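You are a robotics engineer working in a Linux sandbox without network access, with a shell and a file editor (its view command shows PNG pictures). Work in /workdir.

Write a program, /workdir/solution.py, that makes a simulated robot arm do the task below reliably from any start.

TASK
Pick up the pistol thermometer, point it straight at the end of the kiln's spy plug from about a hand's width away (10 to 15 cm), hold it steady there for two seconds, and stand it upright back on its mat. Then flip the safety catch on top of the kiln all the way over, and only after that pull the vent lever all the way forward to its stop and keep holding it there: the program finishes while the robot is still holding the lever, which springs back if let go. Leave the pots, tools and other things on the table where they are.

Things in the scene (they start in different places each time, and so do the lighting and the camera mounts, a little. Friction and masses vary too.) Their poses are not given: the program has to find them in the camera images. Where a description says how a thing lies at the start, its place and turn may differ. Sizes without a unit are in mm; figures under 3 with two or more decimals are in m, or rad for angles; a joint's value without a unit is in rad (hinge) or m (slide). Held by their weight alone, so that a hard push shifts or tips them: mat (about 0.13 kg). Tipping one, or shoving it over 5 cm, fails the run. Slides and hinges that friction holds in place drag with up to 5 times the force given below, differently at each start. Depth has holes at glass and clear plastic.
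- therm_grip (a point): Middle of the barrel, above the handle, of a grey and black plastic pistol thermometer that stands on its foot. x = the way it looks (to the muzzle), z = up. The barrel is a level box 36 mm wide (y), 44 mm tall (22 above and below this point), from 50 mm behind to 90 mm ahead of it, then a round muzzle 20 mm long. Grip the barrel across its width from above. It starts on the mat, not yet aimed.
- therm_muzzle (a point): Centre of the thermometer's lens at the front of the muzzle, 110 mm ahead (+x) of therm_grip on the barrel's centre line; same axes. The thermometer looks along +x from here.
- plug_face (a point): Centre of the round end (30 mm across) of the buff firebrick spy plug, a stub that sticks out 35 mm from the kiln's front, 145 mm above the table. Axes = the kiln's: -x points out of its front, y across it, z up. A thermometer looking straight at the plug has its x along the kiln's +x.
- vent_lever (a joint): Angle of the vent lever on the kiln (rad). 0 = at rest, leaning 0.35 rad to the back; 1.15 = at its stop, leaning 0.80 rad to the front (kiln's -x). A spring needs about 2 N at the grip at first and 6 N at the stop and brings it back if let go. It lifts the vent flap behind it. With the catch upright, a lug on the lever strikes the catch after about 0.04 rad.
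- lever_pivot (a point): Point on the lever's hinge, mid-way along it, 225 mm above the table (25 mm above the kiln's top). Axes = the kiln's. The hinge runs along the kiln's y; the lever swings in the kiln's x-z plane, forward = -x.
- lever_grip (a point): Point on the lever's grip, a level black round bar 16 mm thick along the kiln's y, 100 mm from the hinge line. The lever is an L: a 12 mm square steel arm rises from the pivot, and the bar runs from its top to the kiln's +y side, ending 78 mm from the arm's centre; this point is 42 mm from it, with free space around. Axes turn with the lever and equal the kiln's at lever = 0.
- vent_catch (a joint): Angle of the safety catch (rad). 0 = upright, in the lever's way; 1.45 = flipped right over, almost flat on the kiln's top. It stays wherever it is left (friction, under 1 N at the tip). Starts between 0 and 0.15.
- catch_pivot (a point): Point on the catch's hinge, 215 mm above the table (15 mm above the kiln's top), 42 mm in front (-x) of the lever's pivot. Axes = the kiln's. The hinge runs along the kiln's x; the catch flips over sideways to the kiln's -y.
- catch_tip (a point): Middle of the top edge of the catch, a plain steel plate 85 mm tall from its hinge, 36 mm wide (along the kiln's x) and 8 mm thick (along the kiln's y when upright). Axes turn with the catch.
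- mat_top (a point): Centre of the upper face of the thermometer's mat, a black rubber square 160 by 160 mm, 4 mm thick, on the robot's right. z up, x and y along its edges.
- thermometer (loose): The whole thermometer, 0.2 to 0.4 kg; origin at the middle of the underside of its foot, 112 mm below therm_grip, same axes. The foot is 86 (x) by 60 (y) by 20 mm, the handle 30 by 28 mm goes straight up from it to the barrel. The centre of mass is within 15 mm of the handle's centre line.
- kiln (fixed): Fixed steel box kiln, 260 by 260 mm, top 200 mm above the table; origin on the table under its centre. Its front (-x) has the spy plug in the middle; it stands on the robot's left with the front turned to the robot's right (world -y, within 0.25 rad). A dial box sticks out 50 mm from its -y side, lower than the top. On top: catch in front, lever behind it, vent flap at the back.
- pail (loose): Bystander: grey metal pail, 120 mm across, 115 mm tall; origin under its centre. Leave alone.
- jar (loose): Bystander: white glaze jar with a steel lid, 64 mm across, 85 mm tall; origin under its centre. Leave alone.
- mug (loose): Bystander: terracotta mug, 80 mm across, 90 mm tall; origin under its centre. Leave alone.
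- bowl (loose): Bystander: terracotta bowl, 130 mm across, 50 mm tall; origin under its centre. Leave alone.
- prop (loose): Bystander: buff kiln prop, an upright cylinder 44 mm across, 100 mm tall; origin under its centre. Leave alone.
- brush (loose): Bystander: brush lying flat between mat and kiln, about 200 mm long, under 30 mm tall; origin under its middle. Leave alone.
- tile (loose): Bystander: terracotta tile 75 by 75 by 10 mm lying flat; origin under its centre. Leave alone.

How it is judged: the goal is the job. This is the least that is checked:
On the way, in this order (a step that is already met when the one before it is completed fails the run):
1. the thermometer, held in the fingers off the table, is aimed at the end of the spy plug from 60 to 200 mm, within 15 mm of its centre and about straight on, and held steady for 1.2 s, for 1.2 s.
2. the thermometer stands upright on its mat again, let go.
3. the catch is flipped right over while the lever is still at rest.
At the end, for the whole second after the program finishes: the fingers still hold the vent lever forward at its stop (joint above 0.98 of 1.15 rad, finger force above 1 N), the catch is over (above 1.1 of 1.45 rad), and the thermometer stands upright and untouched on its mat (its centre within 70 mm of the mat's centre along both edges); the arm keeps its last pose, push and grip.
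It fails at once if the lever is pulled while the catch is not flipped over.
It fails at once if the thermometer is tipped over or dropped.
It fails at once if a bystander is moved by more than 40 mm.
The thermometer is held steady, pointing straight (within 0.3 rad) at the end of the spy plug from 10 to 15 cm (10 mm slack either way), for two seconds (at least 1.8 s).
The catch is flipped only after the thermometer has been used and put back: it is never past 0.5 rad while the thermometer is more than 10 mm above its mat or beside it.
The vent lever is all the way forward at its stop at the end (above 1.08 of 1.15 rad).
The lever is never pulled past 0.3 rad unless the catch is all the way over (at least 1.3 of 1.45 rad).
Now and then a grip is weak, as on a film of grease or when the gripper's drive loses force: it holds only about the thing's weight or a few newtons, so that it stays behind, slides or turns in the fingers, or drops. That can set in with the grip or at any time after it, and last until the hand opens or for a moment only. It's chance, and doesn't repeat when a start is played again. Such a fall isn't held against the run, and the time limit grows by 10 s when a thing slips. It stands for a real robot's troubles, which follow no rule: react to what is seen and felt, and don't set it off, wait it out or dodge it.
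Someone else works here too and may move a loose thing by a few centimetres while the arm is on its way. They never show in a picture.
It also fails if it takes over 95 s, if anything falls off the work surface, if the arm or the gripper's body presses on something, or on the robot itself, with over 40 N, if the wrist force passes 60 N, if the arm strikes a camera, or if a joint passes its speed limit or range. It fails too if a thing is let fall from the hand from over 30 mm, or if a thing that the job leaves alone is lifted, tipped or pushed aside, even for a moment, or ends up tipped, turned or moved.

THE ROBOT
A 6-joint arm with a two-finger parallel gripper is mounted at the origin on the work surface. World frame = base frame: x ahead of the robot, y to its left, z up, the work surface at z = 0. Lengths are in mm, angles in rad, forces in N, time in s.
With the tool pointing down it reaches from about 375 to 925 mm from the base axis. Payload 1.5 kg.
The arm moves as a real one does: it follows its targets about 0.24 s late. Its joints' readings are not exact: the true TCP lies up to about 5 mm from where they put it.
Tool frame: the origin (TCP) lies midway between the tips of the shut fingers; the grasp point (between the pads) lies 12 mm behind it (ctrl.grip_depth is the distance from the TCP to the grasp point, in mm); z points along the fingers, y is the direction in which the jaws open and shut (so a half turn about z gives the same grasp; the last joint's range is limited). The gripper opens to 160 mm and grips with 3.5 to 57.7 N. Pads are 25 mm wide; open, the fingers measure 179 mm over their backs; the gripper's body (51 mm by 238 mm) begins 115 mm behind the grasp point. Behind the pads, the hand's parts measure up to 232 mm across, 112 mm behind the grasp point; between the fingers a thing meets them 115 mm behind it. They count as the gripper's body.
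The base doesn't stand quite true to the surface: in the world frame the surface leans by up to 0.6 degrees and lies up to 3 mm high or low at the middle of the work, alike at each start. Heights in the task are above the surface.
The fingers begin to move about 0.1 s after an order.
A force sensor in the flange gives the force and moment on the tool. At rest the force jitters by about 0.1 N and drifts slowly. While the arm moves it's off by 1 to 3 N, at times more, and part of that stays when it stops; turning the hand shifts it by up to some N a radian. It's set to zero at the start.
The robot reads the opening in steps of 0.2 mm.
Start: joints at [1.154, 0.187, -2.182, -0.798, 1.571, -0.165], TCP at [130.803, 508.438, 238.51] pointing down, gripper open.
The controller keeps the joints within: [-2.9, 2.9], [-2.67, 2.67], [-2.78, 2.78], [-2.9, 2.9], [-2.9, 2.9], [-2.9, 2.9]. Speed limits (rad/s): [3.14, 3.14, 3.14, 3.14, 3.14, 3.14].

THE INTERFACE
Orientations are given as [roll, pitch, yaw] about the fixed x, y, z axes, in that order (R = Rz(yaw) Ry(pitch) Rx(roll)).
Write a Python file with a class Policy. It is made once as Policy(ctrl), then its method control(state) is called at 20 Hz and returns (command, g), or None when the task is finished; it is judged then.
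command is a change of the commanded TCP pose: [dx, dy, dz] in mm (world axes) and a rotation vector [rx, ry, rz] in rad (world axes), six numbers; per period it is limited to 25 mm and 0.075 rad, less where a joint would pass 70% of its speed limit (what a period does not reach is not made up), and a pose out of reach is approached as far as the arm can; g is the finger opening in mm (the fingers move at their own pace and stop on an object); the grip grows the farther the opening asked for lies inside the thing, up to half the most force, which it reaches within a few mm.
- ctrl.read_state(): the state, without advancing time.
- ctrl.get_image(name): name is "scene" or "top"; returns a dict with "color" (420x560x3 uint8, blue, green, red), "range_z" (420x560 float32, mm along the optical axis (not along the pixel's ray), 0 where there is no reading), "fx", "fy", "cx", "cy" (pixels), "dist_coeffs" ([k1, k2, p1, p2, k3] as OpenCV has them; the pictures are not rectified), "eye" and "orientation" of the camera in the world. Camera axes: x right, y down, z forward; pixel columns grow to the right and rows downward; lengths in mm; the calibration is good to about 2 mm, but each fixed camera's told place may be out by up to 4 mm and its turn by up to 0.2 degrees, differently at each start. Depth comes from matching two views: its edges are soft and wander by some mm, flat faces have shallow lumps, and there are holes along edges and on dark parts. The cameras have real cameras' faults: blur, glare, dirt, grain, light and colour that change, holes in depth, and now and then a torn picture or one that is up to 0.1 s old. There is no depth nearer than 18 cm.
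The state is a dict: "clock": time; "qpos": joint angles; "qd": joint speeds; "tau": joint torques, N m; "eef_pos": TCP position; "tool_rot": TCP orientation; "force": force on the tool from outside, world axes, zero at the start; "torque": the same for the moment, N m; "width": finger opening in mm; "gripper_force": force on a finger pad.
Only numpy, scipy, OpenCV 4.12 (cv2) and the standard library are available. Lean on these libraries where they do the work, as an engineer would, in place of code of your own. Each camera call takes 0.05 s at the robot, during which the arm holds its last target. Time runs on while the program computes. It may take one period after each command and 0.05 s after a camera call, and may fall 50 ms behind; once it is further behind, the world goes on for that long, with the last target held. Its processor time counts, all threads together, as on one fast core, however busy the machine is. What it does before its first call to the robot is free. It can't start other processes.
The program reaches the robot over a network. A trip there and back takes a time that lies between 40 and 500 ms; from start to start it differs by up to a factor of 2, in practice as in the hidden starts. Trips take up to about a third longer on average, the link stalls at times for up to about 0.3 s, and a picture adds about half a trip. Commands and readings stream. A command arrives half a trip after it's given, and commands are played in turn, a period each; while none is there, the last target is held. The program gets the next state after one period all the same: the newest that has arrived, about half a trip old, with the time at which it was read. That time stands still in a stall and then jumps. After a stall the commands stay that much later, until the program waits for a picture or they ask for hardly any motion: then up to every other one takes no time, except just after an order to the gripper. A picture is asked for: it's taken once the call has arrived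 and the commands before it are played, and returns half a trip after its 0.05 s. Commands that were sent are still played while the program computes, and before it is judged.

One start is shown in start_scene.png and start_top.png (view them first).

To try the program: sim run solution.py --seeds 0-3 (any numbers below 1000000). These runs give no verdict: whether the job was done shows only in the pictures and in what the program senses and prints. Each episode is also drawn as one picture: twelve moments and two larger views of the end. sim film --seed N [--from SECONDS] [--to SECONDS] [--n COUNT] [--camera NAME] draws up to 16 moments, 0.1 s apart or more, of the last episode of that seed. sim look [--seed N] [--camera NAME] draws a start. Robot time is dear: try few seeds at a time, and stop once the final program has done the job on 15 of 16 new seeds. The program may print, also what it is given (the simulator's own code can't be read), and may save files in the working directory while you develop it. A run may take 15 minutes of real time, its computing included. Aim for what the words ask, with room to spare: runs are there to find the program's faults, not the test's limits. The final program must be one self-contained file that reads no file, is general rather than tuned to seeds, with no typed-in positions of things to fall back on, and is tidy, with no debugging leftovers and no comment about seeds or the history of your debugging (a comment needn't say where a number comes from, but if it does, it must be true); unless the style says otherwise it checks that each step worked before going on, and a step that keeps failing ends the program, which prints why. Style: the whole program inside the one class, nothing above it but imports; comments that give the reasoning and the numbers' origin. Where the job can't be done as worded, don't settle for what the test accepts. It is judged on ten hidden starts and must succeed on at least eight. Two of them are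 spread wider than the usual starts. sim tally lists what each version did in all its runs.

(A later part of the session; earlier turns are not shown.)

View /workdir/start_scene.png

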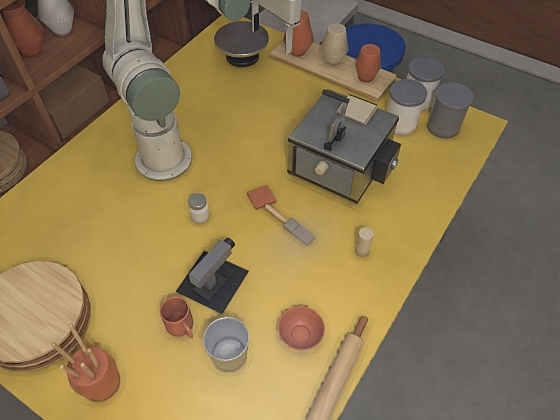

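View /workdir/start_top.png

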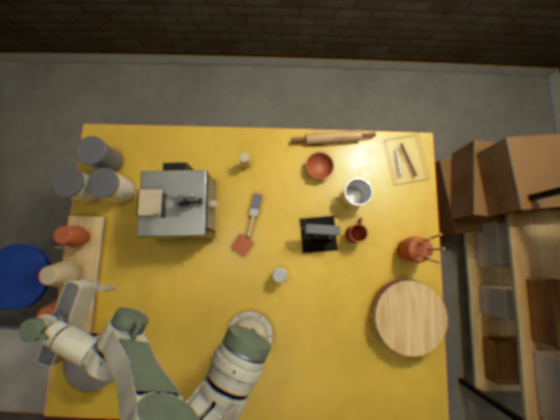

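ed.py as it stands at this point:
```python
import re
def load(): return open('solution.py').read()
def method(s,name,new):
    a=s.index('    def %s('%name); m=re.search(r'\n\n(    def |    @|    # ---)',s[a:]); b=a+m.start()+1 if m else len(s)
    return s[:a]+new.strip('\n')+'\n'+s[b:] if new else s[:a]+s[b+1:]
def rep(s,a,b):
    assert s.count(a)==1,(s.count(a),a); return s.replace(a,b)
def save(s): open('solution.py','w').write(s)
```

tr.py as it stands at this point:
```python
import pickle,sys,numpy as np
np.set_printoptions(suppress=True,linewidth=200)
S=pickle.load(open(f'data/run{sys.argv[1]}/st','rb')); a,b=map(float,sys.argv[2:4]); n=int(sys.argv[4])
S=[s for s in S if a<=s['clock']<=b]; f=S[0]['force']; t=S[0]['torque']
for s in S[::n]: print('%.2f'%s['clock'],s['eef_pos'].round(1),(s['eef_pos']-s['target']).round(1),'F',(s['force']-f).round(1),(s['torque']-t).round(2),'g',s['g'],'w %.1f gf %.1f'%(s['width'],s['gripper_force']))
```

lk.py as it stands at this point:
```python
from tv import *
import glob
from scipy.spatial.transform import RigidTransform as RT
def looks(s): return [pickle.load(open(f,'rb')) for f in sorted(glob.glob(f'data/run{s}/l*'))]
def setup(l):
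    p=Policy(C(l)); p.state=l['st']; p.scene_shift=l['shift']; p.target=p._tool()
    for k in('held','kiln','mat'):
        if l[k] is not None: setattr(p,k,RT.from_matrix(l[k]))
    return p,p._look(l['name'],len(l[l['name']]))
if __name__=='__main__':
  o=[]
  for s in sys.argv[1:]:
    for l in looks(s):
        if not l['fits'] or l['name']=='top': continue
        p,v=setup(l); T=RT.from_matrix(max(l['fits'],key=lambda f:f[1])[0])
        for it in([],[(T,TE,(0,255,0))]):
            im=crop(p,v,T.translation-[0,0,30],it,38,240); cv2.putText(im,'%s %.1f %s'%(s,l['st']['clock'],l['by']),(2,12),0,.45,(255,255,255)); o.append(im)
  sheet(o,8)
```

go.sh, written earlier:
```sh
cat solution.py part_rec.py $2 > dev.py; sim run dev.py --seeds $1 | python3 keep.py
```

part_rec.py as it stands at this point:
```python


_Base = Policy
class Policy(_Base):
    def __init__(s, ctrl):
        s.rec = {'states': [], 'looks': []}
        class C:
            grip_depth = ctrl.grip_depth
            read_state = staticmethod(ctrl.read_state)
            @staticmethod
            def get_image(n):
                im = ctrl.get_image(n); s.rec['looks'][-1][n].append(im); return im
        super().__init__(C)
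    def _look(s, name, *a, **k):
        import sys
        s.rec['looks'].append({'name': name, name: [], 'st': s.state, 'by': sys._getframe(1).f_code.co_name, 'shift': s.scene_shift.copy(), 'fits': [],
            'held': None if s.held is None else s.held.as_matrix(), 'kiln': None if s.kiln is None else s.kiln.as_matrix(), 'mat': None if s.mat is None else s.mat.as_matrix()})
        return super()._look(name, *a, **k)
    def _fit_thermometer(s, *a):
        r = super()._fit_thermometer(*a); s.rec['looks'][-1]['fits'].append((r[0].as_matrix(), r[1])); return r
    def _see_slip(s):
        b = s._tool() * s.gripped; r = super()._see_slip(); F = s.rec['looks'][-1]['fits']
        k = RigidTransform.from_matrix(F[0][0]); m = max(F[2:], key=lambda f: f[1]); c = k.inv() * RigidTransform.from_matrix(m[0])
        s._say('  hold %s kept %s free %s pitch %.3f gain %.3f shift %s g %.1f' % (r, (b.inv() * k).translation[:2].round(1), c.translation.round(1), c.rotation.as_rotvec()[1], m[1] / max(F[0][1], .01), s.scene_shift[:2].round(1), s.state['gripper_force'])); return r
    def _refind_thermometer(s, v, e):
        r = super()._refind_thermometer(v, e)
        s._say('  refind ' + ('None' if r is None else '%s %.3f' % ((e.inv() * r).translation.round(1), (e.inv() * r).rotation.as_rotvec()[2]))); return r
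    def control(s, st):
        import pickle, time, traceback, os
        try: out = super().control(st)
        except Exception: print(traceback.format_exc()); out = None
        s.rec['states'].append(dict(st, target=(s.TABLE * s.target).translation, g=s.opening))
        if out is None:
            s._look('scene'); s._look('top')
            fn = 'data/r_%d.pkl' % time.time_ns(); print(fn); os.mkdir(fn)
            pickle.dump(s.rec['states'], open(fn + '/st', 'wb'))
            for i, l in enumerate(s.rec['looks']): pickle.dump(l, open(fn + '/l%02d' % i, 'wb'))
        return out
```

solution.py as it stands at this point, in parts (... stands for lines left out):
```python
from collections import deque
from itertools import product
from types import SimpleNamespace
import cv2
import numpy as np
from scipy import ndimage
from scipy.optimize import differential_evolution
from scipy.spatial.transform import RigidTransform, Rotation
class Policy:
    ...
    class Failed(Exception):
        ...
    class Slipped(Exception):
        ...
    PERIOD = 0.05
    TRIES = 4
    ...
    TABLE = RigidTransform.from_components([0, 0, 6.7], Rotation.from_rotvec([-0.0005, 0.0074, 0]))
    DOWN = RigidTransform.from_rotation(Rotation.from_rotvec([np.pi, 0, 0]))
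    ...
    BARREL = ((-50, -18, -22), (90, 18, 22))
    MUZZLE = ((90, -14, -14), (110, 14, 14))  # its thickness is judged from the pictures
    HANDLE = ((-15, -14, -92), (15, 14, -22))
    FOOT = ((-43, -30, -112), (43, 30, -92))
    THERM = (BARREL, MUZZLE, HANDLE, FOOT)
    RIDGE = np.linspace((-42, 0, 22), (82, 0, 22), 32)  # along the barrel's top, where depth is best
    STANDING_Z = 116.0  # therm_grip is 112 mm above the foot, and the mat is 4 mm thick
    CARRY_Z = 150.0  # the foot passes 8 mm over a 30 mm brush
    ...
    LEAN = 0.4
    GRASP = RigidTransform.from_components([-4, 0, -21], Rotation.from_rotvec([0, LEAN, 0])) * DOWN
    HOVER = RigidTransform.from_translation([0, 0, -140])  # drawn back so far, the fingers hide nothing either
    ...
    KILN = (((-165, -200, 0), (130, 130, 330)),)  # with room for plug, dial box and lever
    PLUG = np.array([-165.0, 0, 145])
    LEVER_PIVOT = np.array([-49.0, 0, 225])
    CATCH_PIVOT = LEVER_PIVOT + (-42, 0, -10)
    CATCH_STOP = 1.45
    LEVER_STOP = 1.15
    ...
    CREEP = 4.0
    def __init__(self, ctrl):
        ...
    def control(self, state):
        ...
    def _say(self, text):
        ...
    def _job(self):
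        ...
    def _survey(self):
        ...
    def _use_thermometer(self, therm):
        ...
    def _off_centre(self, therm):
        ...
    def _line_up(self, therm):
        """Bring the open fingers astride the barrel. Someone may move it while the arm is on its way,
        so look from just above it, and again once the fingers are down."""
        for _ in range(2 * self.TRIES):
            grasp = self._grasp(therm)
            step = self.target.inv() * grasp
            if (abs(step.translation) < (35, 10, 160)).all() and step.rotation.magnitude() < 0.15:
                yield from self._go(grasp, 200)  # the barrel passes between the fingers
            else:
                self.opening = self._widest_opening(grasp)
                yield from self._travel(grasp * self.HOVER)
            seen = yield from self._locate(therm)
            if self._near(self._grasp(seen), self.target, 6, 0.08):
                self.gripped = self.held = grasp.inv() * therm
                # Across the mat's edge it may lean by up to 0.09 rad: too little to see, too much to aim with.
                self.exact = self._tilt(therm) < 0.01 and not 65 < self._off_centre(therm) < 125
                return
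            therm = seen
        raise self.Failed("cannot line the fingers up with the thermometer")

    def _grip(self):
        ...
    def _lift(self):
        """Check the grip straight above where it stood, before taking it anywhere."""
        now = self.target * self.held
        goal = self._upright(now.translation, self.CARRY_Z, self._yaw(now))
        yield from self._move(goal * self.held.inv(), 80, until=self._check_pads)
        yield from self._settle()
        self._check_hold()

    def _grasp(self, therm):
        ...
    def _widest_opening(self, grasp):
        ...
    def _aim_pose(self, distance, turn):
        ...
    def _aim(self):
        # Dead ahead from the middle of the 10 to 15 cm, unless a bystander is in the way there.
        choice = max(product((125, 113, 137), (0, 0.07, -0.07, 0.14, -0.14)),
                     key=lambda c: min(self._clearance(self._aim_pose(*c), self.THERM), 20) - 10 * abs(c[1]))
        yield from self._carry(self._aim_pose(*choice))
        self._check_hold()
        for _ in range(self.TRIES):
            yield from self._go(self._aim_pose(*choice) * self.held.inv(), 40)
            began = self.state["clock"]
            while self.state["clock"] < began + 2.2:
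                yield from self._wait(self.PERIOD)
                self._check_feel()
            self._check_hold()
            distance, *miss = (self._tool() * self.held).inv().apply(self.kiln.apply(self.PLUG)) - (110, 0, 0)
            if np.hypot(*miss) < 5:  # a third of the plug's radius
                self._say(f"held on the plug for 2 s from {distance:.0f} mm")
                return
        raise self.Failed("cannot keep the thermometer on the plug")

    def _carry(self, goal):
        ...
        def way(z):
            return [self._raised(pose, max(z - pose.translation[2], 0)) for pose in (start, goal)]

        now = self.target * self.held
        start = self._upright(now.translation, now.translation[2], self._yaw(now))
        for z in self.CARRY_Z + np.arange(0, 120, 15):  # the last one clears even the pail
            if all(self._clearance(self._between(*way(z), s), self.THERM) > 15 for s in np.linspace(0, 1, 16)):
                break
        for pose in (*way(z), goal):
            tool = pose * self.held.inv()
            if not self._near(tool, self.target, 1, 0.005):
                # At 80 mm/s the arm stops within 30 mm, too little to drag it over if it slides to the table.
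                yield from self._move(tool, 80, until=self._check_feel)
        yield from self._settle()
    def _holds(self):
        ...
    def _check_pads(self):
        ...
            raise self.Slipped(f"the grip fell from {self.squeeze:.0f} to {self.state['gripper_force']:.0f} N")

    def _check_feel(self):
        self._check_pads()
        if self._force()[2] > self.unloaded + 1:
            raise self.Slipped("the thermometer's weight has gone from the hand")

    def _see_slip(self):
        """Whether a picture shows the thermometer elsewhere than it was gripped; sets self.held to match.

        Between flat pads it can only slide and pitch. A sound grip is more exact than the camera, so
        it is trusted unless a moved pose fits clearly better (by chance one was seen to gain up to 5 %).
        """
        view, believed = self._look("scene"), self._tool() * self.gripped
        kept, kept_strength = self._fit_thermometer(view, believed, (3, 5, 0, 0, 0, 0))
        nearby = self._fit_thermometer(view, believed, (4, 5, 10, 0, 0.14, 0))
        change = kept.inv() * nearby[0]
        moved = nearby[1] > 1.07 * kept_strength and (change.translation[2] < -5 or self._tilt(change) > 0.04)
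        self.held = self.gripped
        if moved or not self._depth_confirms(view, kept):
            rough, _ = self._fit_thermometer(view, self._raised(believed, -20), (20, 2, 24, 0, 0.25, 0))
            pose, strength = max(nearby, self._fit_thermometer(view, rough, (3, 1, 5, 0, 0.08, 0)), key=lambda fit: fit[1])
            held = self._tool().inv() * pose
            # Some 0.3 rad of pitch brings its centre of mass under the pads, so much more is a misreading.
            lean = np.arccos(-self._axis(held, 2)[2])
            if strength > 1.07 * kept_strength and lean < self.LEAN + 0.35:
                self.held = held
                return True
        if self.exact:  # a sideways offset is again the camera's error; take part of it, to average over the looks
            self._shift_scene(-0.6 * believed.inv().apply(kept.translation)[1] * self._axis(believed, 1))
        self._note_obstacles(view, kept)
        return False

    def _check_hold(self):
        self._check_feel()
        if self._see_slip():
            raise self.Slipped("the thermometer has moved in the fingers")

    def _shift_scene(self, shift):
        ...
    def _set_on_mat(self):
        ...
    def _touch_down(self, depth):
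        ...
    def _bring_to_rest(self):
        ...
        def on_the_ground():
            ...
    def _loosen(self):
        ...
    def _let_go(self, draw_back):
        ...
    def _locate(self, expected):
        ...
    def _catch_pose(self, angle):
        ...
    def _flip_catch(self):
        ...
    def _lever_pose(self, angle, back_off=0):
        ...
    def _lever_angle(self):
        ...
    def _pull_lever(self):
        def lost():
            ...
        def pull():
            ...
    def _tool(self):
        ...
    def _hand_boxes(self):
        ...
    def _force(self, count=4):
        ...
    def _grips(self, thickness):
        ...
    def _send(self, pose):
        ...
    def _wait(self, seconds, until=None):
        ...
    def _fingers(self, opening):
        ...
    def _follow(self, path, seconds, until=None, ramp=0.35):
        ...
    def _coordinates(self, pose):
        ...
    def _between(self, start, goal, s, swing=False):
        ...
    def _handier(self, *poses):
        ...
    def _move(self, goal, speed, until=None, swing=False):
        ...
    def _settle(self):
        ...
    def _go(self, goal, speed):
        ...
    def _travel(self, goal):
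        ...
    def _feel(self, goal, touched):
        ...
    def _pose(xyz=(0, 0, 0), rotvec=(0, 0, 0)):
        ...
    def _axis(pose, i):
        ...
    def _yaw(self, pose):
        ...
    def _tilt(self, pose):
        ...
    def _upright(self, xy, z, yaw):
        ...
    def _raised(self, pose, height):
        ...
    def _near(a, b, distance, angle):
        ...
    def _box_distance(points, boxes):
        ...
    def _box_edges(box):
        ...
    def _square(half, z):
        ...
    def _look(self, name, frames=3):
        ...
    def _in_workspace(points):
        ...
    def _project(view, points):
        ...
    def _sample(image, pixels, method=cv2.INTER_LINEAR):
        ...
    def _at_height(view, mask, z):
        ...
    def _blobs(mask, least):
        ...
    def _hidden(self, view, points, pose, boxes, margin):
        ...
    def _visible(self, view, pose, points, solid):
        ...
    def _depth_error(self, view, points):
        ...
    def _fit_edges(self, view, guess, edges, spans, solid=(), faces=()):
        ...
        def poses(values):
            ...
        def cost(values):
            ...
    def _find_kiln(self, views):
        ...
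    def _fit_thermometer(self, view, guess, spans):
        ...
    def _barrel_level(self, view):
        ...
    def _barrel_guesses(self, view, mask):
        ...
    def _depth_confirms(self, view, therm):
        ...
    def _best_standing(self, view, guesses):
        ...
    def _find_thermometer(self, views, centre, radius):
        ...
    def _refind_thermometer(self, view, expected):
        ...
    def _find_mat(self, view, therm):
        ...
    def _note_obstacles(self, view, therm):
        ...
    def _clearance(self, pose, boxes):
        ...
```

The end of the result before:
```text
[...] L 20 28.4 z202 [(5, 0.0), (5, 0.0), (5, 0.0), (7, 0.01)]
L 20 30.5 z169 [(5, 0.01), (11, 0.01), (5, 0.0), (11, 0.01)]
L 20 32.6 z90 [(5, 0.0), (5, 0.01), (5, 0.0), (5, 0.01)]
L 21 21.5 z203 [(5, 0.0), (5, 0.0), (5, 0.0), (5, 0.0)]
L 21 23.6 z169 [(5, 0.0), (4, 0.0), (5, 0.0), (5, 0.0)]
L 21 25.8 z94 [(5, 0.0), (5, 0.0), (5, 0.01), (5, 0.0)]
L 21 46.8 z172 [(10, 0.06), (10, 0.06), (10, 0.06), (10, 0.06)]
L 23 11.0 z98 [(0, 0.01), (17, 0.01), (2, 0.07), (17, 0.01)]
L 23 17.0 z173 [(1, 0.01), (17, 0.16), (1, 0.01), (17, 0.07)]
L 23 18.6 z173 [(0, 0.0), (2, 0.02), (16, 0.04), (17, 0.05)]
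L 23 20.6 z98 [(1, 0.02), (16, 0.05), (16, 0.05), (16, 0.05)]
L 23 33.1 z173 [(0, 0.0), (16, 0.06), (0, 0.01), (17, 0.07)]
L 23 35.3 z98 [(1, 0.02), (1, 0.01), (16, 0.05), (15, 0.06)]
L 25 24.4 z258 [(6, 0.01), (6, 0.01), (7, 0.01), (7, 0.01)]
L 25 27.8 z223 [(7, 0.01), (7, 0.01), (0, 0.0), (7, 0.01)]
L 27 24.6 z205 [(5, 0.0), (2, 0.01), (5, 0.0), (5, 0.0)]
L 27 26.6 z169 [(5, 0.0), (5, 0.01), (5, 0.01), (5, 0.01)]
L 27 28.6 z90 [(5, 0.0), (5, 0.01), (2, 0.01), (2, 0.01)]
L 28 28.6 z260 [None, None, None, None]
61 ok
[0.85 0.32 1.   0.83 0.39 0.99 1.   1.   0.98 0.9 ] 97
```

```bash
cd /workdir; python3 - <<'E'
from ed import *
s=load()
if '_see_slip(self, gain' not in s:
    s=rep(s,"def _see_slip(self):","def _see_slip(self, gain=GROSS):")
    s=rep(s,"it is trusted unless a moved pose fits clearly better (by chance one was seen to gain up to 5 %).","it is trusted unless a moved pose fits `gain` times better.")
    s=s.replace("1.07 * kept_strength","gain * kept_strength")
    s=rep(s,"def _check_hold(self):","def _check_hold(self, gain):"); s=rep(s,"        if self._see_slip():\n            raise","        if self._see_slip(gain):\n            raise")
    s=rep(s,"        yield from self._settle()\n        self._check_hold()","        yield from self._settle()\n        self._check_hold(self.GROSS)")
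    s=s.replace("self._check_hold()","self._check_hold(self.FINE)")
    s=rep(s,"    def __init__(","""    # How much better a moved pose must fit a picture to count as a slip. By chance one was seen to gain
    # up to 5 % while aiming, but 18 % over the mat, where the black foot barely shows; falls gained over 50 %.
    FINE, GROSS = 1.07, 1.3

    def __init__(""")
    s=rep(s,'''        for _ in range(2 * self.TRIES):
            grasp''','''        astride = False
        for _ in range(2 * self.TRIES):
            grasp''')
    s=rep(s,'''            if (abs(step.translation) < (35, 10, 160)).all() and step.rotation.magnitude() < 0.15:
                yield from self._go(grasp, 200)  # the barrel passes between the fingers
''','''            # Go straight there if the barrel passes between the fingers. But if it has just been seen
            # elsewhere from astride, where they hide much of it, draw back for a clear view first.
            astride = not astride and (abs(step.translation) < (35, 10, 160)).all() and step.rotation.magnitude() < 0.15
            if astride:
                yield from self._go(grasp, 200)
''')
    save(s)
    r=open('part_rec.py').read().replace("def _see_slip(s):","def _see_slip(s, *a):").replace("super()._see_slip()","super()._see_slip(*a)"); open('part_rec.py','w').write(r)
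E
sed -i 's/< 76/< 0/' part_inj.py
bash go.sh 1,3,5,25,28,29 part_inj.py | grep -v -e drawn -e 'hold False'
```

```text
seed 1: ran (82.4 s, 2.43 s of it while the program computed)
  peaks (forces smoothed over 0.04 s; joint_speed as a share of its limit): {'wrist_N': 15.93, 'joint_speed': 0.44}
  printed:
      8.1 s:   refind [-0.1 -0.3  0. ] -0.001
     10.5 s:   refind [ 0.2 -0.1  0. ] -0.010
     17.8 s: INJECT 4
     19.2 s: slip: the thermometer's weight has gone from the hand
     20.5 s:   hold True kept [-3.  -0.6] free [  6.3   3.  -25.6] pitch -0.086 gain 1.859 shift [-3.2  2.5] g 28.9
     33.5 s:   refind [-7.3 -2.2  5.8] 0.006
     35.3 s:   refind [ 0.4 -0.1  0. ] 0.005
     46.3 s: held on the plug for 2 s from 125 mm
     57.0 s:   refind [-0.2 -1.  -0. ] 0.015
     57.0 s: the thermometer stands on its mat
     67.0 s: the catch is on its stop (+0.6 mm from the expected height)
     80.0 s: holding the lever on its stop (1.17 rad by the arm, 14 N)
seed 3: ran (76.4 s, 2.26 s of it while the program computed)
  peaks (forces smoothed over 0.04 s; joint_speed as a share of its limit): {'wrist_N': 16.02, 'joint_speed': 0.42}
  printed:
      8.1 s:   refind [ 0.1 -0.1  0. ] -0.000
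     10.4 s:   refind [-0.5  0.3  0. ] -0.013
     19.3 s: INJECT 4
     19.5 s: slip: the grip fell from 29 to 8 N
     20.8 s:   hold True kept [-3.  -4.2] free [  5.2   4.  -16.5] pitch 0.018 gain 1.519 shift [1.2 0.9] g 28.7
     30.8 s:   refind [-1.2 -0.6 -0.4] 0.019
     32.1 s:   refind [0.1 0.  0. ] -0.001
     41.9 s: held on the plug for 2 s from 125 mm
     51.3 s:   refind [ 0.4 -0.4 -0. ] 0.008
     51.3 s: the thermometer stands on its mat
     61.4 s: the catch is on its stop (+0.4 mm from the expected height)
     74.0 s: holding the lever on its stop (1.14 rad by the arm, 14 N)
seed 5: ran (32.97 s, 2.86 s of it while the program computed)
  peaks (forces smoothed over 0.04 s; joint_speed as a share of its limit): {'wrist_N': 4.49, 'joint_speed': 0.37}
  printed:
      8.1 s:   refind [0.1 0.1 0. ] -0.000
     10.3 s:   refind [ 0.2 -0.3  0. ] -0.021
     18.2 s: INJECT 999
     18.4 s: slip: the grip fell from 29 to 23 N
     22.0 s:   refind None
     22.0 s: lost sight of the thermometer; moving the arm out of the view
     28.2 s: giving up: the thermometer is nowhere to be seen standing upright
seed 25: ran (72.16 s, 3.39 s of it while the program computed)
  peaks (forces smoothed over 0.04 s; joint_speed as a share of its limit): {'wrist_N': 16.84, 'joint_speed': 0.42}
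  printed:
      7.9 s:   refind [-0.4 -0.1  0. ] 0.001
     10.1 s:   refind [0.4 0.7 0. ] 0.018
     18.9 s: INJECT 4
     19.1 s: slip: the grip fell from 29 to 1 N
     19.4 s:   hold True kept [3.  3.7] free [ -6.8  -1.6 -40.6] pitch -0.028 gain 2.534 shift [-0.7  2.7] g 28.8
     20.5 s:   hold True kept [0.7 0.6] free [ -2.    1.9 -43. ] pitch -0.017 gain 2.596 shift [-0.7  2.7] g 28.9
     21.7 s:   refind [-2.4 -2.   5. ] 0.025
     23.6 s:   refind [-0.   0.2  0. ] 0.002
     25.0 s: slip: the grip fell from 24 to 17 N
     28.0 s:   refind [ 0.  -0.1  3.1] 0.028
     29.3 s:   refind [0.1 0.  0. ] 0.001
     37.1 s: held on the plug for 2 s from 125 mm
     47.2 s:   refind [-0.   0.7 -0.9] -0.019
     47.2 s: the thermometer stands on its mat
     57.5 s: the catch is on its stop (+0.4 mm from the expected height)
     70.0 s: holding the lever on its stop (1.14 rad by the arm, 13 N)
seed 28: ran (78.79 s, 2.27 s of it while the program computed)
  peaks (forces smoothed over 0.04 s; joint_speed as a share of its limit): {'wrist_N': 13.48, 'joint_speed': 0.39}
  printed:
      7.7 s:   refind [ 0. -0.  0.] 0.002
      9.9 s:   refind [0.2 0.  0. ] -0.004
     17.7 s: INJECT 4
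     19.2 s: slip: the thermometer's weight has gone from the hand
     20.5 s:   hold True kept [-3.  -4.9] free [ -3.2   7.7 -14.6] pitch -0.011 gain 2.063 shift [ 1.1 -2.6] g 28.7
     30.3 s:   refind [ 3.1  0.6 -4.4] -0.022
     31.6 s:   refind [-0.2 -0.3  0. ] -0.001
     42.1 s: held on the plug for 2 s from 125 mm
     52.1 s:   refind [-1.  -1.  -0.2] 0.006
     52.1 s: the thermometer stands on its mat
     62.3 s: the catch is on its stop (+0.5 mm from the expected height)
     76.5 s: holding the lever on its stop (1.20 rad by the arm, 12 N)
seed 29: ran (70.33 s, 2.52 s of it while the program computed)
  peaks (forces smoothed over 0.04 s; joint_speed as a share of its limit): {'wrist_N': 14.08, 'joint_speed': 0.41}
  printed:
      7.8 s:   refind [ 0.1 -0.1  0. ] -0.001
     10.1 s:   refind [-1.3 -0.1  0. ] -0.018
     18.6 s: INJECT 999
     18.9 s: slip: the grip fell from 29 to 0 N
     21.8 s:   refind [ -2.5  -0.1 -38.3] 0.025
     24.1 s:   refind [-0.   0.3  0. ] -0.001
     26.6 s:   refind [ 0.8 -0.   0. ] 0.001
     34.7 s: held on the plug for 2 s from 125 mm
     45.1 s:   refind [ 0.9 -0.5  0.2] -0.015
     45.1 s: the thermometer stands on its mat
     55.3 s: the catch is on its stop (+0.8 mm from the expected height)
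     68.1 s: holding the lever on its stop (1.14 rad by the arm, 12 N)
6 run
```

```bash
cd /workdir; sim film --seed 5 --from 18 --to 22 --n 12 --camera scene; python3 tr.py 5 18 21.5 3; python3 - <<'E'
from lk import *
o=[]
for l in looks(5)[-14:][::2]+looks(5)[-1:]:
    p,v=setup(l); o.append(crop(p,v,p.kiln.apply([-400,0,60]),[],50,400))
sheet(o,4)
E
```

View /workdir/a.png

```bash
cd /workdir; sed -n 1,420p solution.py
```

```text
picture: /workdir/pics/part_0_5.png
18.03 [544.8 -64.6 131.8] [ 0.1 -0.   0.3] F [0. 0. 0.] [0. 0. 0.] g 24 w 35.9 gf 28.7
18.18 [544.8 -64.6 131.7] [ 0.1 -0.   0.2] F [ 0.2 -0.  -0.2] [-0.01  0.01 -0.  ] g 24 w 35.9 gf 28.7
18.33 [544.8 -64.6 131.6] [ 0.  -0.   0.1] F [-0.   0.  -0.2] [ 0.    0.01 -0.  ] g 24 w 35.9 gf 28.7
18.48 [544.7 -64.6 131.5] [0. 0. 0.] F [ 0.5 -0.  -0.2] [ 0.03 -0.02 -0.01] g 24 w 36.4 gf 4.0
18.63 [545.4 -65.2 132.2] [ 0.6 -0.6  0.7] F [-0.6  0.3  2.9] [-0.31  0.12 -0.04] g 24 w 36.4 gf 0.3
18.78 [545.4 -65.3 132.4] [ 0.7 -0.6  0.9] F [-0.2 -0.   3.2] [-0.32  0.11 -0.04] g 24 w 36.4 gf 0.3
18.93 [545.4 -65.3 132.4] [ 0.7 -0.6  0.9] F [ 0.1 -0.2  3.7] [-0.36  0.09 -0.03] g 24 w 36.4 gf 0.3
19.08 [545.4 -65.3 132.3] [ 0.7 -0.7  0.8] F [-0.2 -0.3  4.1] [-0.4   0.1  -0.03] g 24 w 36.4 gf 0.3
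19.23 [545.4 -65.3 132.3] [ 0.7 -0.7  0.8] F [-0.   0.2  4.4] [-0.38  0.09 -0.02] g 24 w 36.4 gf 0.3
19.38 [545.4 -65.3 132.2] [ 0.7 -0.7  0.7] F [-0.4  0.1  4.5] [-0.38  0.08 -0.03] g 24 w 36.4 gf 0.3
19.53 [545.4 -65.3 132.2] [ 0.7 -0.7  0.7] F [ 0.1 -0.   4.4] [-0.4   0.06 -0.02] g 24 w 36.4 gf 0.4
19.68 [545.4 -65.3 132.2] [ 0.7 -0.7  0.7] F [0.2 0.3 4.7] [-0.4   0.05 -0.02] g 24 w 36.4 gf 0.4
19.83 [545.4 -65.3 132.2] [ 0.7 -0.7  0.7] F [-0.   0.   4.4] [-0.4   0.05 -0.02] g 90 w 36.4 gf 0.4
19.98 [545.2 -65.2 131.9] [ 0.4 -0.6  0.4] F [ 0.1 -0.   3.6] [-0.31  0.02 -0.01] g 90 w 50.4 gf 0.0
20.13 [545.2 -65.2 131.9] [ 0.5 -0.5  0.4] F [0.3 0.4 3.7] [-0.29  0.03 -0.02] g 90 w 80.0 gf 0.0
20.28 [545.  -65.1 131.8] [ 0.3 -0.5  0.3] F [-0.5 -0.9  3.7] [-0.41  0.06 -0.01] g 90 w 89.7 gf 0.0
20.43 [545.1 -65.  131.8] [ 0.1 -2.4 -4.2] F [0.1 0.3 3. ] [-0.28  0.04 -0.01] g 90 w 89.9 gf 0.0
20.58 [545.  -65.1 131.8] [ -1.  -10.6 -22.5] F [0.7 0.2 3.4] [-0.31 -0.01  0.01] g 90 w 89.9 gf 0.0
20.73 [543.7 -62.4 135.7] [ -3.9 -21.4 -49. ] F [ 0.  -0.7  2.1] [-0.3   0.02  0.01] g 90 w 89.9 gf 0.0
20.88 [545.1 -55.  152.7] [ -4.3 -28.2 -63.9] F [ 0.4 -1.5  2.4] [-0.32  0.03 -0.  ] g 90 w 89.9 gf 0.0
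21.03 [547.4 -43.  180. ] [ -3.4 -28.5 -64.1] F [0.4 0.  3.7] [-0.3   0.02  0.  ] g 90 w 89.9 gf 0.0
21.18 [549.7 -29.4 210.8] [ -1.8 -21.  -46.9] F [ 0.6 -0.1  4.6] [-0.32  0.05 -0.  ] g 90 w 89.9 gf 0.0
21.33 [551.6 -17.7 238. ] [  0.   -9.9 -21.2] F [1.2 1.3 5. ] [-0.31  0.04  0.  ] g 90 w 89.9 gf 0.0
21.48 [552.1 -10.8 253.7] [ 0.4 -3.  -5.6] F [0.4 0.5 4.3] [-0.31  0.03  0.  ] g 90 w 89.9 gf 0.0
```

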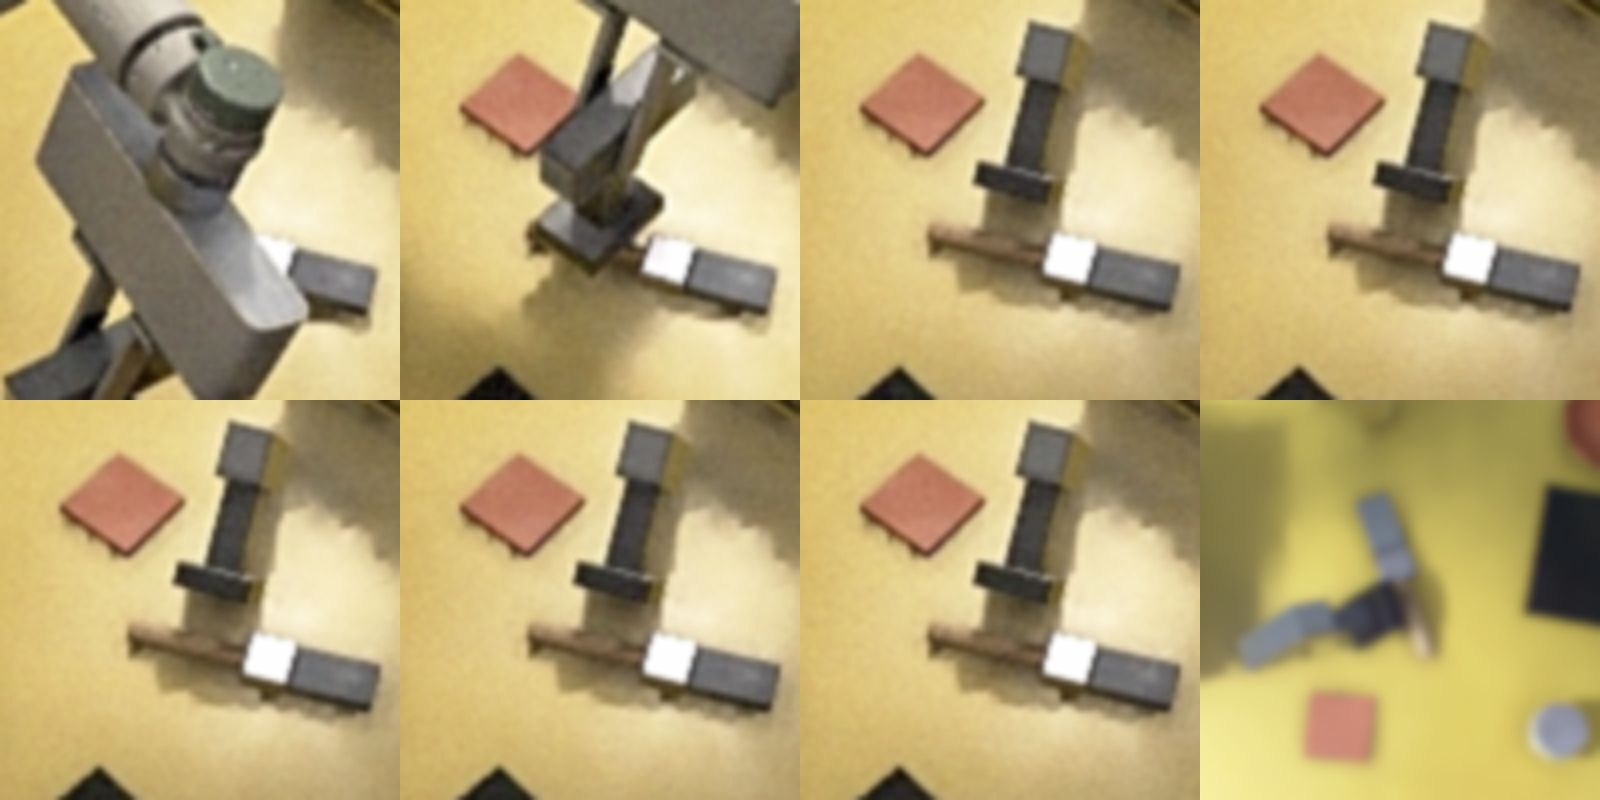

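```text
from collections import deque
from itertools import product
from types import SimpleNamespace

import cv2
import numpy as np
from scipy import ndimage
from scipy.optimize import differential_evolution
from scipy.spatial.transform import RigidTransform, Rotation


class Policy:
    """Read the kiln with the pistol thermometer, put it back, flip the catch and hold the vent lever.

    Depth finds things roughly; wire models laid on the colour edges then place them to a mm or two.
    Cameras and arm still disagree by some mm, so every hard contact (the mat, the stops of catch
    and lever) is found by force. The job is a generator that yields one command per period.
    Poses are in the table's frame, in mm and rad. Sizes are the task's unless a comment says otherwise.
    """

    class Failed(Exception):
        """A step did not work and trying again will not help."""

    class Slipped(Exception):
        """The thermometer no longer sits in the fingers as it was gripped."""

    PERIOD = 0.05
    TRIES = 4

    # The table's frame in the robot's. The lean is the same at each start; this is the mean of 24
    # plane fits to depth pictures, which is better than the fit that any one start can give.
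    TABLE = RigidTransform.from_components([0, 0, 6.7], Rotation.from_rotvec([-0.0005, 0.0074, 0]))
    DOWN = RigidTransform.from_rotation(Rotation.from_rotvec([np.pi, 0, 0]))

    # The thermometer as boxes (low corner, high corner) about therm_grip.
    BARREL = ((-50, -18, -22), (90, 18, 22))
    MUZZLE = ((90, -14, -14), (110, 14, 14))  # its thickness is judged from the pictures
    HANDLE = ((-15, -14, -92), (15, 14, -22))
    FOOT = ((-43, -30, -112), (43, 30, -92))
    THERM = (BARREL, MUZZLE, HANDLE, FOOT)
    RIDGE = np.linspace((-42, 0, 22), (82, 0, 22), 32)  # along the barrel's top, where depth is best
    STANDING_Z = 116.0  # therm_grip is 112 mm above the foot, and the mat is 4 mm thick
    CARRY_Z = 150.0  # the foot passes 8 mm over a 30 mm brush

    # The tool in the thermometer's frame. The fingertips reach the barrel's underside, so the pads lie
    # fully on its sides. Leaning toward the muzzle stops the hand hiding the barrel from the camera.
    LEAN = 0.4
    GRASP = RigidTransform.from_components([-4, 0, -21], Rotation.from_rotvec([0, LEAN, 0])) * DOWN
    HOVER = RigidTransform.from_translation([0, 0, -140])  # drawn back so far, the fingers hide nothing either

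    # In the kiln's frame. The lever's bar shows at x = -15 in the pictures, and at rest it is
    # 100 sin(0.35) = 34 mm behind its pivot.
    KILN = (((-165, -200, 0), (130, 130, 330)),)  # with room for plug, dial box and lever
    PLUG = np.array([-165.0, 0, 145])
    LEVER_PIVOT = np.array([-49.0, 0, 225])
    CATCH_PIVOT = LEVER_PIVOT + (-42, 0, -10)
    CATCH_STOP = 1.45
    LEVER_STOP = 1.15

    # The arm was measured to push with about 15 N per mm downward, and it runs on for about 0.3 s
    # after a contact, so at this speed (mm/s) a contact stays near 20 N, a third of the limit.
    CREEP = 4.0

    # How much better a moved pose must fit a picture to count as a slip. By chance one was seen to gain
    # up to 5 % while aiming, but 18 % over the mat, where the black foot barely shows; falls gained over 50 %.
    FINE, GROSS = 1.07, 1.3

    def __init__(self, ctrl):
        self.ctrl = ctrl
        self.state = None
        self.recent = deque(maxlen=4)  # the last readings, without the repeats of a stalled link
        self.target = None  # the commanded tool pose
        self.opening = 110.0
        self.scene_shift = np.zeros(3)  # correction to the scene camera's told place
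        self.kiln = self.mat = None
        self.obstacles = np.zeros((0, 3))
        self.gripped = self.held = None  # the thermometer in the tool's frame: as gripped, and as last seen
        self.exact = False  # whether it was gripped standing flat, which fixes its pitch well enough to aim
        self.unloaded = 0.0  # the upward wrist force without it
        self.squeeze = 0.0  # the pad force it is held with
        self.steps = self._job()

    def control(self, state):
        if self.state is None or state["clock"] > self.state["clock"]:
            self.recent.append(state)
        self.state = state
        try:
            return next(self.steps, None)
        except self.Failed as reason:
            self._say(f"giving up: {reason}")
            return None

    def _say(self, text):
        print(f"{self.state['clock']:5.1f} s: {text}")

    # ------------------------------------------------------------------ the job

    def _job(self):
        self.target = self._tool()
        therm = self._survey()
        yield from self._use_thermometer(therm)
        yield from self._flip_catch()
        yield from self._pull_lever()

    def _survey(self):
        """Find kiln, mat and bystanders; returns the thermometer's pose."""
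        for _ in range(self.TRIES):
            views = [self._look("scene"), self._look("top")]
            kiln = self._find_kiln(views)
            if kiln and self._near(kiln["scene"], kiln["top"], 25, 0.07):  # about twice the worst seen
                self.kiln = kiln["scene"]
                therm = self._find_thermometer(views, self._pose(), 925)  # the arm's reach
                if therm is not None:
                    break
        else:
            raise self.Failed("cannot make out the " + ("kiln" if self.kiln is None else "thermometer"))
        self.mat = self._find_mat(views[0], therm)
        for view in views:
            self._note_obstacles(view, therm)
        # The two cameras' mounting errors are independent, so go by the middle between them.
        self._shift_scene((kiln["top"].translation - kiln["scene"].translation) / 2)
        return self._pose(self.scene_shift) * therm

    def _use_thermometer(self, therm):
        """Pick up, aim, put back. After a slip, bring it to rest, grip it afresh and do what is left."""
        aimed = False
        yield from self._line_up(therm)
        for _ in range(self.TRIES + 1):
            stands = True
            try:
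                yield from self._grip()
                yield from self._lift()
                if self.exact and not aimed:
                    yield from self._aim()
                    aimed = True
                yield from self._set_on_mat()
            except self.Slipped as reason:
                self._say(f"slip: {reason}")
                stands = yield from self._bring_to_rest()
            if not stands:
                yield from self._loosen()
                continue
            therm = yield from self._let_go(draw_back=aimed or not self._holds())
            # The foot's half length is 43 mm, so within 37 mm of the centre it is well on the mat.
            if aimed and self._off_centre(therm) < 37:
                self._say("the thermometer stands on its mat")
                return
            yield from self._line_up(therm)
        raise self.Failed("the thermometer keeps slipping")

    def _off_centre(self, therm):
        return abs(self.mat.inv().apply(therm.translation)[:2]).max()

    def _line_up(self, therm):
        """Bring the open fingers astride the barrel. Someone may move it while the arm is on its way,
        so look from just above it, and again once the fingers are down."""
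        astride = False
        for _ in range(2 * self.TRIES):
            grasp = self._grasp(therm)
            step = self.target.inv() * grasp
            # Go straight there if the barrel passes between the fingers. But if it has just been seen
            # elsewhere from astride, where they hide much of it, draw back for a clear view first.
            astride = not astride and (abs(step.translation) < (35, 10, 160)).all() and step.rotation.magnitude() < 0.15
            if astride:
                yield from self._go(grasp, 200)
            else:
                self.opening = self._widest_opening(grasp)
                yield from self._travel(grasp * self.HOVER)
            seen = yield from self._locate(therm)
            if self._near(self._grasp(seen), self.target, 6, 0.08):
                self.gripped = self.held = grasp.inv() * therm
                # Across the mat's edge it may lean by up to 0.09 rad: too little to see, too much to aim with.
                self.exact = self._tilt(therm) < 0.01 and not 65 < self._off_centre(therm) < 125
                return
            therm = seen
        raise self.Failed("cannot line the fingers up with the thermometer")

    def _grip(self):
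        self.unloaded = self._force()[2]
        yield from self._fingers(24)
        yield from self._wait(0.1)
        self.squeeze = np.median([state["gripper_force"] for state in self.recent])
        self._check_pads()
        if self.exact:
            # The pads have now centred and squared the barrel, while the ground still fixes its height.
            # Whatever sideways offset the camera sees is therefore its error against the arm.
            believed = self._tool() * self.gripped
            seen, _ = self._fit_thermometer(self._look("scene"), believed, (4, 14, 0, 0, 0, 0))
            along, across, _ = believed.inv().apply(seen.translation)
            self._shift_scene(-across * self._axis(believed, 1))
            self.gripped = self.held = self.gripped * self._pose((along, 0, 0))

    def _lift(self):
        """Check the grip straight above where it stood, before taking it anywhere."""
        now = self.target * self.held
        goal = self._upright(now.translation, self.CARRY_Z, self._yaw(now))
        yield from self._move(goal * self.held.inv(), 80, until=self._check_pads)
        yield from self._settle()
        self._check_hold(self.GROSS)

    def _grasp(self, therm):
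        return self._handier(therm * self.GRASP, self._aim_pose(125, 0) * self.GRASP)

    def _widest_opening(self, grasp):
        for opening in (110, 90, 74):
            fingers = (((-13, -opening / 2 - 10, -100), (13, opening / 2 + 10, 0)),)
            if self._clearance(grasp, fingers) > 15:
                return opening
        return 60

    def _aim_pose(self, distance, turn):
        """Looking at the plug 0.02 rad downward, which keeps the foot at carrying height over the brush."""
        return self.kiln * self._pose(self.PLUG, (0, 0.02, turn)) * self._pose((-110 - distance, 0, 0))

    def _aim(self):
        # Dead ahead from the middle of the 10 to 15 cm, unless a bystander is in the way there.
        choice = max(product((125, 113, 137), (0, 0.07, -0.07, 0.14, -0.14)),
                     key=lambda c: min(self._clearance(self._aim_pose(*c), self.THERM), 20) - 10 * abs(c[1]))
        yield from self._carry(self._aim_pose(*choice))
        self._check_hold(self.FINE)
        for _ in range(self.TRIES):
            yield from self._go(self._aim_pose(*choice) * self.held.inv(), 40)
            began = self.state["clock"]
            while self.state["clock"] < began + 2.2:
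                yield from self._wait(self.PERIOD)
                self._check_feel()
            self._check_hold(self.FINE)
            distance, *miss = (self._tool() * self.held).inv().apply(self.kiln.apply(self.PLUG)) - (110, 0, 0)
            if np.hypot(*miss) < 5:  # a third of the plug's radius
                self._say(f"held on the plug for 2 s from {distance:.0f} mm")
                return
        raise self.Failed("cannot keep the thermometer on the plug")

    def _carry(self, goal):
        """Take the held thermometer to the goal pose, rising only as far as the bystanders demand."""
        def way(z):
            return [self._raised(pose, max(z - pose.translation[2], 0)) for pose in (start, goal)]

        now = self.target * self.held
        start = self._upright(now.translation, now.translation[2], self._yaw(now))
        for z in self.CARRY_Z + np.arange(0, 120, 15):  # the last one clears even the pail
            if all(self._clearance(self._between(*way(z), s), self.THERM) > 15 for s in np.linspace(0, 1, 16)):
                break
        for pose in (*way(z), goal):
            tool = pose * self.held.inv()
            if not self._near(tool, self.target, 1, 0.005):
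                # At 80 mm/s the arm stops within 30 mm, too little to drag it over if it slides to the table.
                yield from self._move(tool, 80, until=self._check_feel)
        yield from self._settle()

    def _holds(self):
        return self._grips(36) and max(state["gripper_force"] for state in self.recent) > 1

    def _check_pads(self):
        if not self._holds():
            raise self.Slipped("the thermometer has left the pads")
        if self.state["gripper_force"] < self.squeeze - 1:  # a sound grip was seen to stay within 0.3 N
            raise self.Slipped(f"the grip fell from {self.squeeze:.0f} to {self.state['gripper_force']:.0f} N")

    def _check_feel(self):
        self._check_pads()
        if self._force()[2] > self.unloaded + 1:
            raise self.Slipped("the thermometer's weight has gone from the hand")

    def _see_slip(self, gain=GROSS):
        """Whether a picture shows the thermometer elsewhere than it was gripped; sets self.held to match.

        Between flat pads it can only slide and pitch. A sound grip is more exact than the camera, so
        it is trusted unless a moved pose fits `gain` times better.
        """
        view, believed = self._look("scene"), self._tool() * self.gripped
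        kept, kept_strength = self._fit_thermometer(view, believed, (3, 5, 0, 0, 0, 0))
        nearby = self._fit_thermometer(view, believed, (4, 5, 10, 0, 0.14, 0))
        change = kept.inv() * nearby[0]
        moved = nearby[1] > gain * kept_strength and (change.translation[2] < -5 or self._tilt(change) > 0.04)
        self.held = self.gripped
        if moved or not self._depth_confirms(view, kept):
            rough, _ = self._fit_thermometer(view, self._raised(believed, -20), (20, 2, 24, 0, 0.25, 0))
            pose, strength = max(nearby, self._fit_thermometer(view, rough, (3, 1, 5, 0, 0.08, 0)), key=lambda fit: fit[1])
            held = self._tool().inv() * pose
            # Some 0.3 rad of pitch brings its centre of mass under the pads, so much more is a misreading.
            lean = np.arccos(-self._axis(held, 2)[2])
            if strength > gain * kept_strength and lean < self.LEAN + 0.35:
                self.held = held
                return True
        if self.exact:  # a sideways offset is again the camera's error; take part of it, to average over the looks
            self._shift_scene(-0.6 * believed.inv().apply(kept.translation)[1] * self._axis(believed, 1))
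        self._note_obstacles(view, kept)
        return False

    def _check_hold(self, gain):
        self._check_feel()
        if self._see_slip(gain):
            raise self.Slipped("the thermometer has moved in the fingers")

    def _shift_scene(self, shift):
        """Correct the scene camera's place in the table's plane, and with it what it has found."""
        shift = shift * (1, 1, 0)
        self.scene_shift = self.scene_shift + shift
        self.kiln, self.mat = self._pose(shift) * self.kiln, self._pose(shift) * self.mat

    def _set_on_mat(self):
        yaw = self._yaw(self.target * self.held)
        spots = [self._upright(self.mat.translation, self.STANDING_Z, yaw + turn)
                 for turn in (0, 0.3, -0.3, 0.6, -0.6)]  # the muzzle overhangs the mat and needs room
        spot = max(spots, key=lambda pose: min(self._clearance(pose, self.THERM), 20))
        yield from self._carry(self._raised(spot, self.CARRY_Z - self.STANDING_Z))
        gap = 10 if self._see_slip() or not self.exact else 5  # the camera knows its height less well
        yield from self._move(self._raised(spot, gap) * self.held.inv(), 60)
        yield from self._settle()
        if not (yield from self._touch_down(gap + 12)):
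            raise self.Slipped("the thermometer gives way instead of pressing on the mat")

    def _touch_down(self, depth):
        """Lower by up to this depth until something takes the weight (2 to 4 N); returns whether it did."""
        hanging = self._force()[2]
        return (yield from self._feel(self._raised(self.target, -depth), lambda: self._force(2)[2] - hanging > 2.5))

    def _bring_to_rest(self):
        """After a slip, see that something bears the thermometer; returns whether the hand may open wide."""
        def on_the_ground():
            pose = self.target * self.held
            return pose.translation[2] < self.STANDING_Z + 6 and self._tilt(pose) < 0.1

        for first in (True, False):
            yield from self._settle()
            if not self._holds():
                return True
            slid = self._see_slip()
            self.exact = self.exact and not slid
            weak = self.state["gripper_force"] < self.squeeze - 1
            if not first or on_the_ground() or (slid and weak):
                break
            try:  # the fingers may still bear it, and the mat is the best place to grip it afresh
                self.gripped, self.squeeze = self.held, self.state["gripper_force"]
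                if slid:
                    yield from self._lift()
                yield from self._set_on_mat()
                return True
            except self.Slipped as reason:
                self._say(f"slip: {reason}")
        yield from self._touch_down(max((self.target * self.held).translation[2] - self.STANDING_Z, 0) + 4)
        if self._off_centre(self.target * self.held) < 65:
            return True
        self._see_slip()
        return on_the_ground()

    def _loosen(self):
        """It rests aslant on the brush or the tile and could topple: get ready for a fresh grip with
        only 5 mm of play a side, and follow it down."""
        therm = self.target * self.held
        slid = (self.target.translation - self._grasp(therm).translation)[2]
        yield from self._fingers(46)
        yield from self._go(self._raised(self.target, -slid), 100)
        self.gripped = self.held = self.target.inv() * therm
        self.exact = False

    def _let_go(self, draw_back):
        """Open the hand; returns where the thermometer is then seen to stand."""
        left = self._tool() * self.held
        yield from self._fingers(min(self._widest_opening(self.target), 90))
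        if draw_back:
            yield from self._go(self.target * self.HOVER, 250)
        return (yield from self._locate(left))

    def _locate(self, expected):
        """Find the standing thermometer: from where the hand is if it can be, or else with the arm out of the way."""
        view = self._look("scene")
        therm = self._refind_thermometer(view, expected)
        if therm is None:
            self._say("lost sight of the thermometer; moving the arm out of the view")
            self.opening = max(self.opening, 74)
            yield from self._travel(self._handier(self.kiln * self._pose((0, 0, 400)) * self.DOWN))
            for _ in range(self.TRIES):
                view = self._look("scene")
                therm = self._find_thermometer([view, self._look("top")], expected, 250)
                if therm is not None:
                    break
            else:
                raise self.Failed("the thermometer is nowhere to be seen standing upright")
        self._note_obstacles(view, therm)
        return therm

    def _catch_pose(self, angle):
        """Shut fingertips against the catch's face, 65 mm from its hinge, with the catch at this angle.

        The face is 4 mm from the plate's middle and the fingertip's edge about 7 mm from the TCP.
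        Pushing 6 mm ahead of the plate's centre line keeps the fingers off the lever's lug.
        """
        face = Rotation.from_rotvec((angle, 0, 0)).apply((-6, 4, 65))
        return self.kiln * self._pose(self.CATCH_PIVOT + face + (0, 7, 0), (0, 0, np.pi)) * self.DOWN

    def _flip_catch(self):
        for _ in range(self.TRIES):
            beside = self._pose(22 * self._axis(self.kiln, 1)) * self._catch_pose(0)
            self.opening = 0
            yield from self._travel(beside)
            empty = self._force()
            # Follow the catch's arc to 8 mm short of its stop, then press on until the force rises
            # well over the hinge's drag.
            yield from self._move(self._catch_pose(0), 50)
            yield from self._follow(lambda s: self._catch_pose(1.33 * s), 1.8)
            yield from self._wait(0.2)
            drag = np.linalg.norm(self._force() - empty)
            stopped = yield from self._feel(self._catch_pose(1.65), lambda: (self._force(2) - empty)[2] > drag + 5)
            # The arm knows its height to 5 mm, which is 0.08 rad of the catch.
            short = self.target.translation[2] - self._catch_pose(self.CATCH_STOP).translation[2]
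            yield from self._move(self._raised(self.target, 100), 300)
            if stopped and short < 5:
                self._say(f"the catch is on its stop ({short:+.1f} mm from the expected height)")
                return
            self._say("the catch did not reach its stop")
        raise self.Failed("the catch will not go over")

    def _lever_pose(self, angle, back_off=0):
        """Fingers across the lever's bar, with the lever at this angle.

        The hand keeps one tilt, 0.4 rad to the front, and the round bar turns between the pads. So an
        error in the pivot's place cannot make hand and lever bind, the force sensor keeps its zero,
        and the rear finger holds the spring by its shape, without relying on friction.
```

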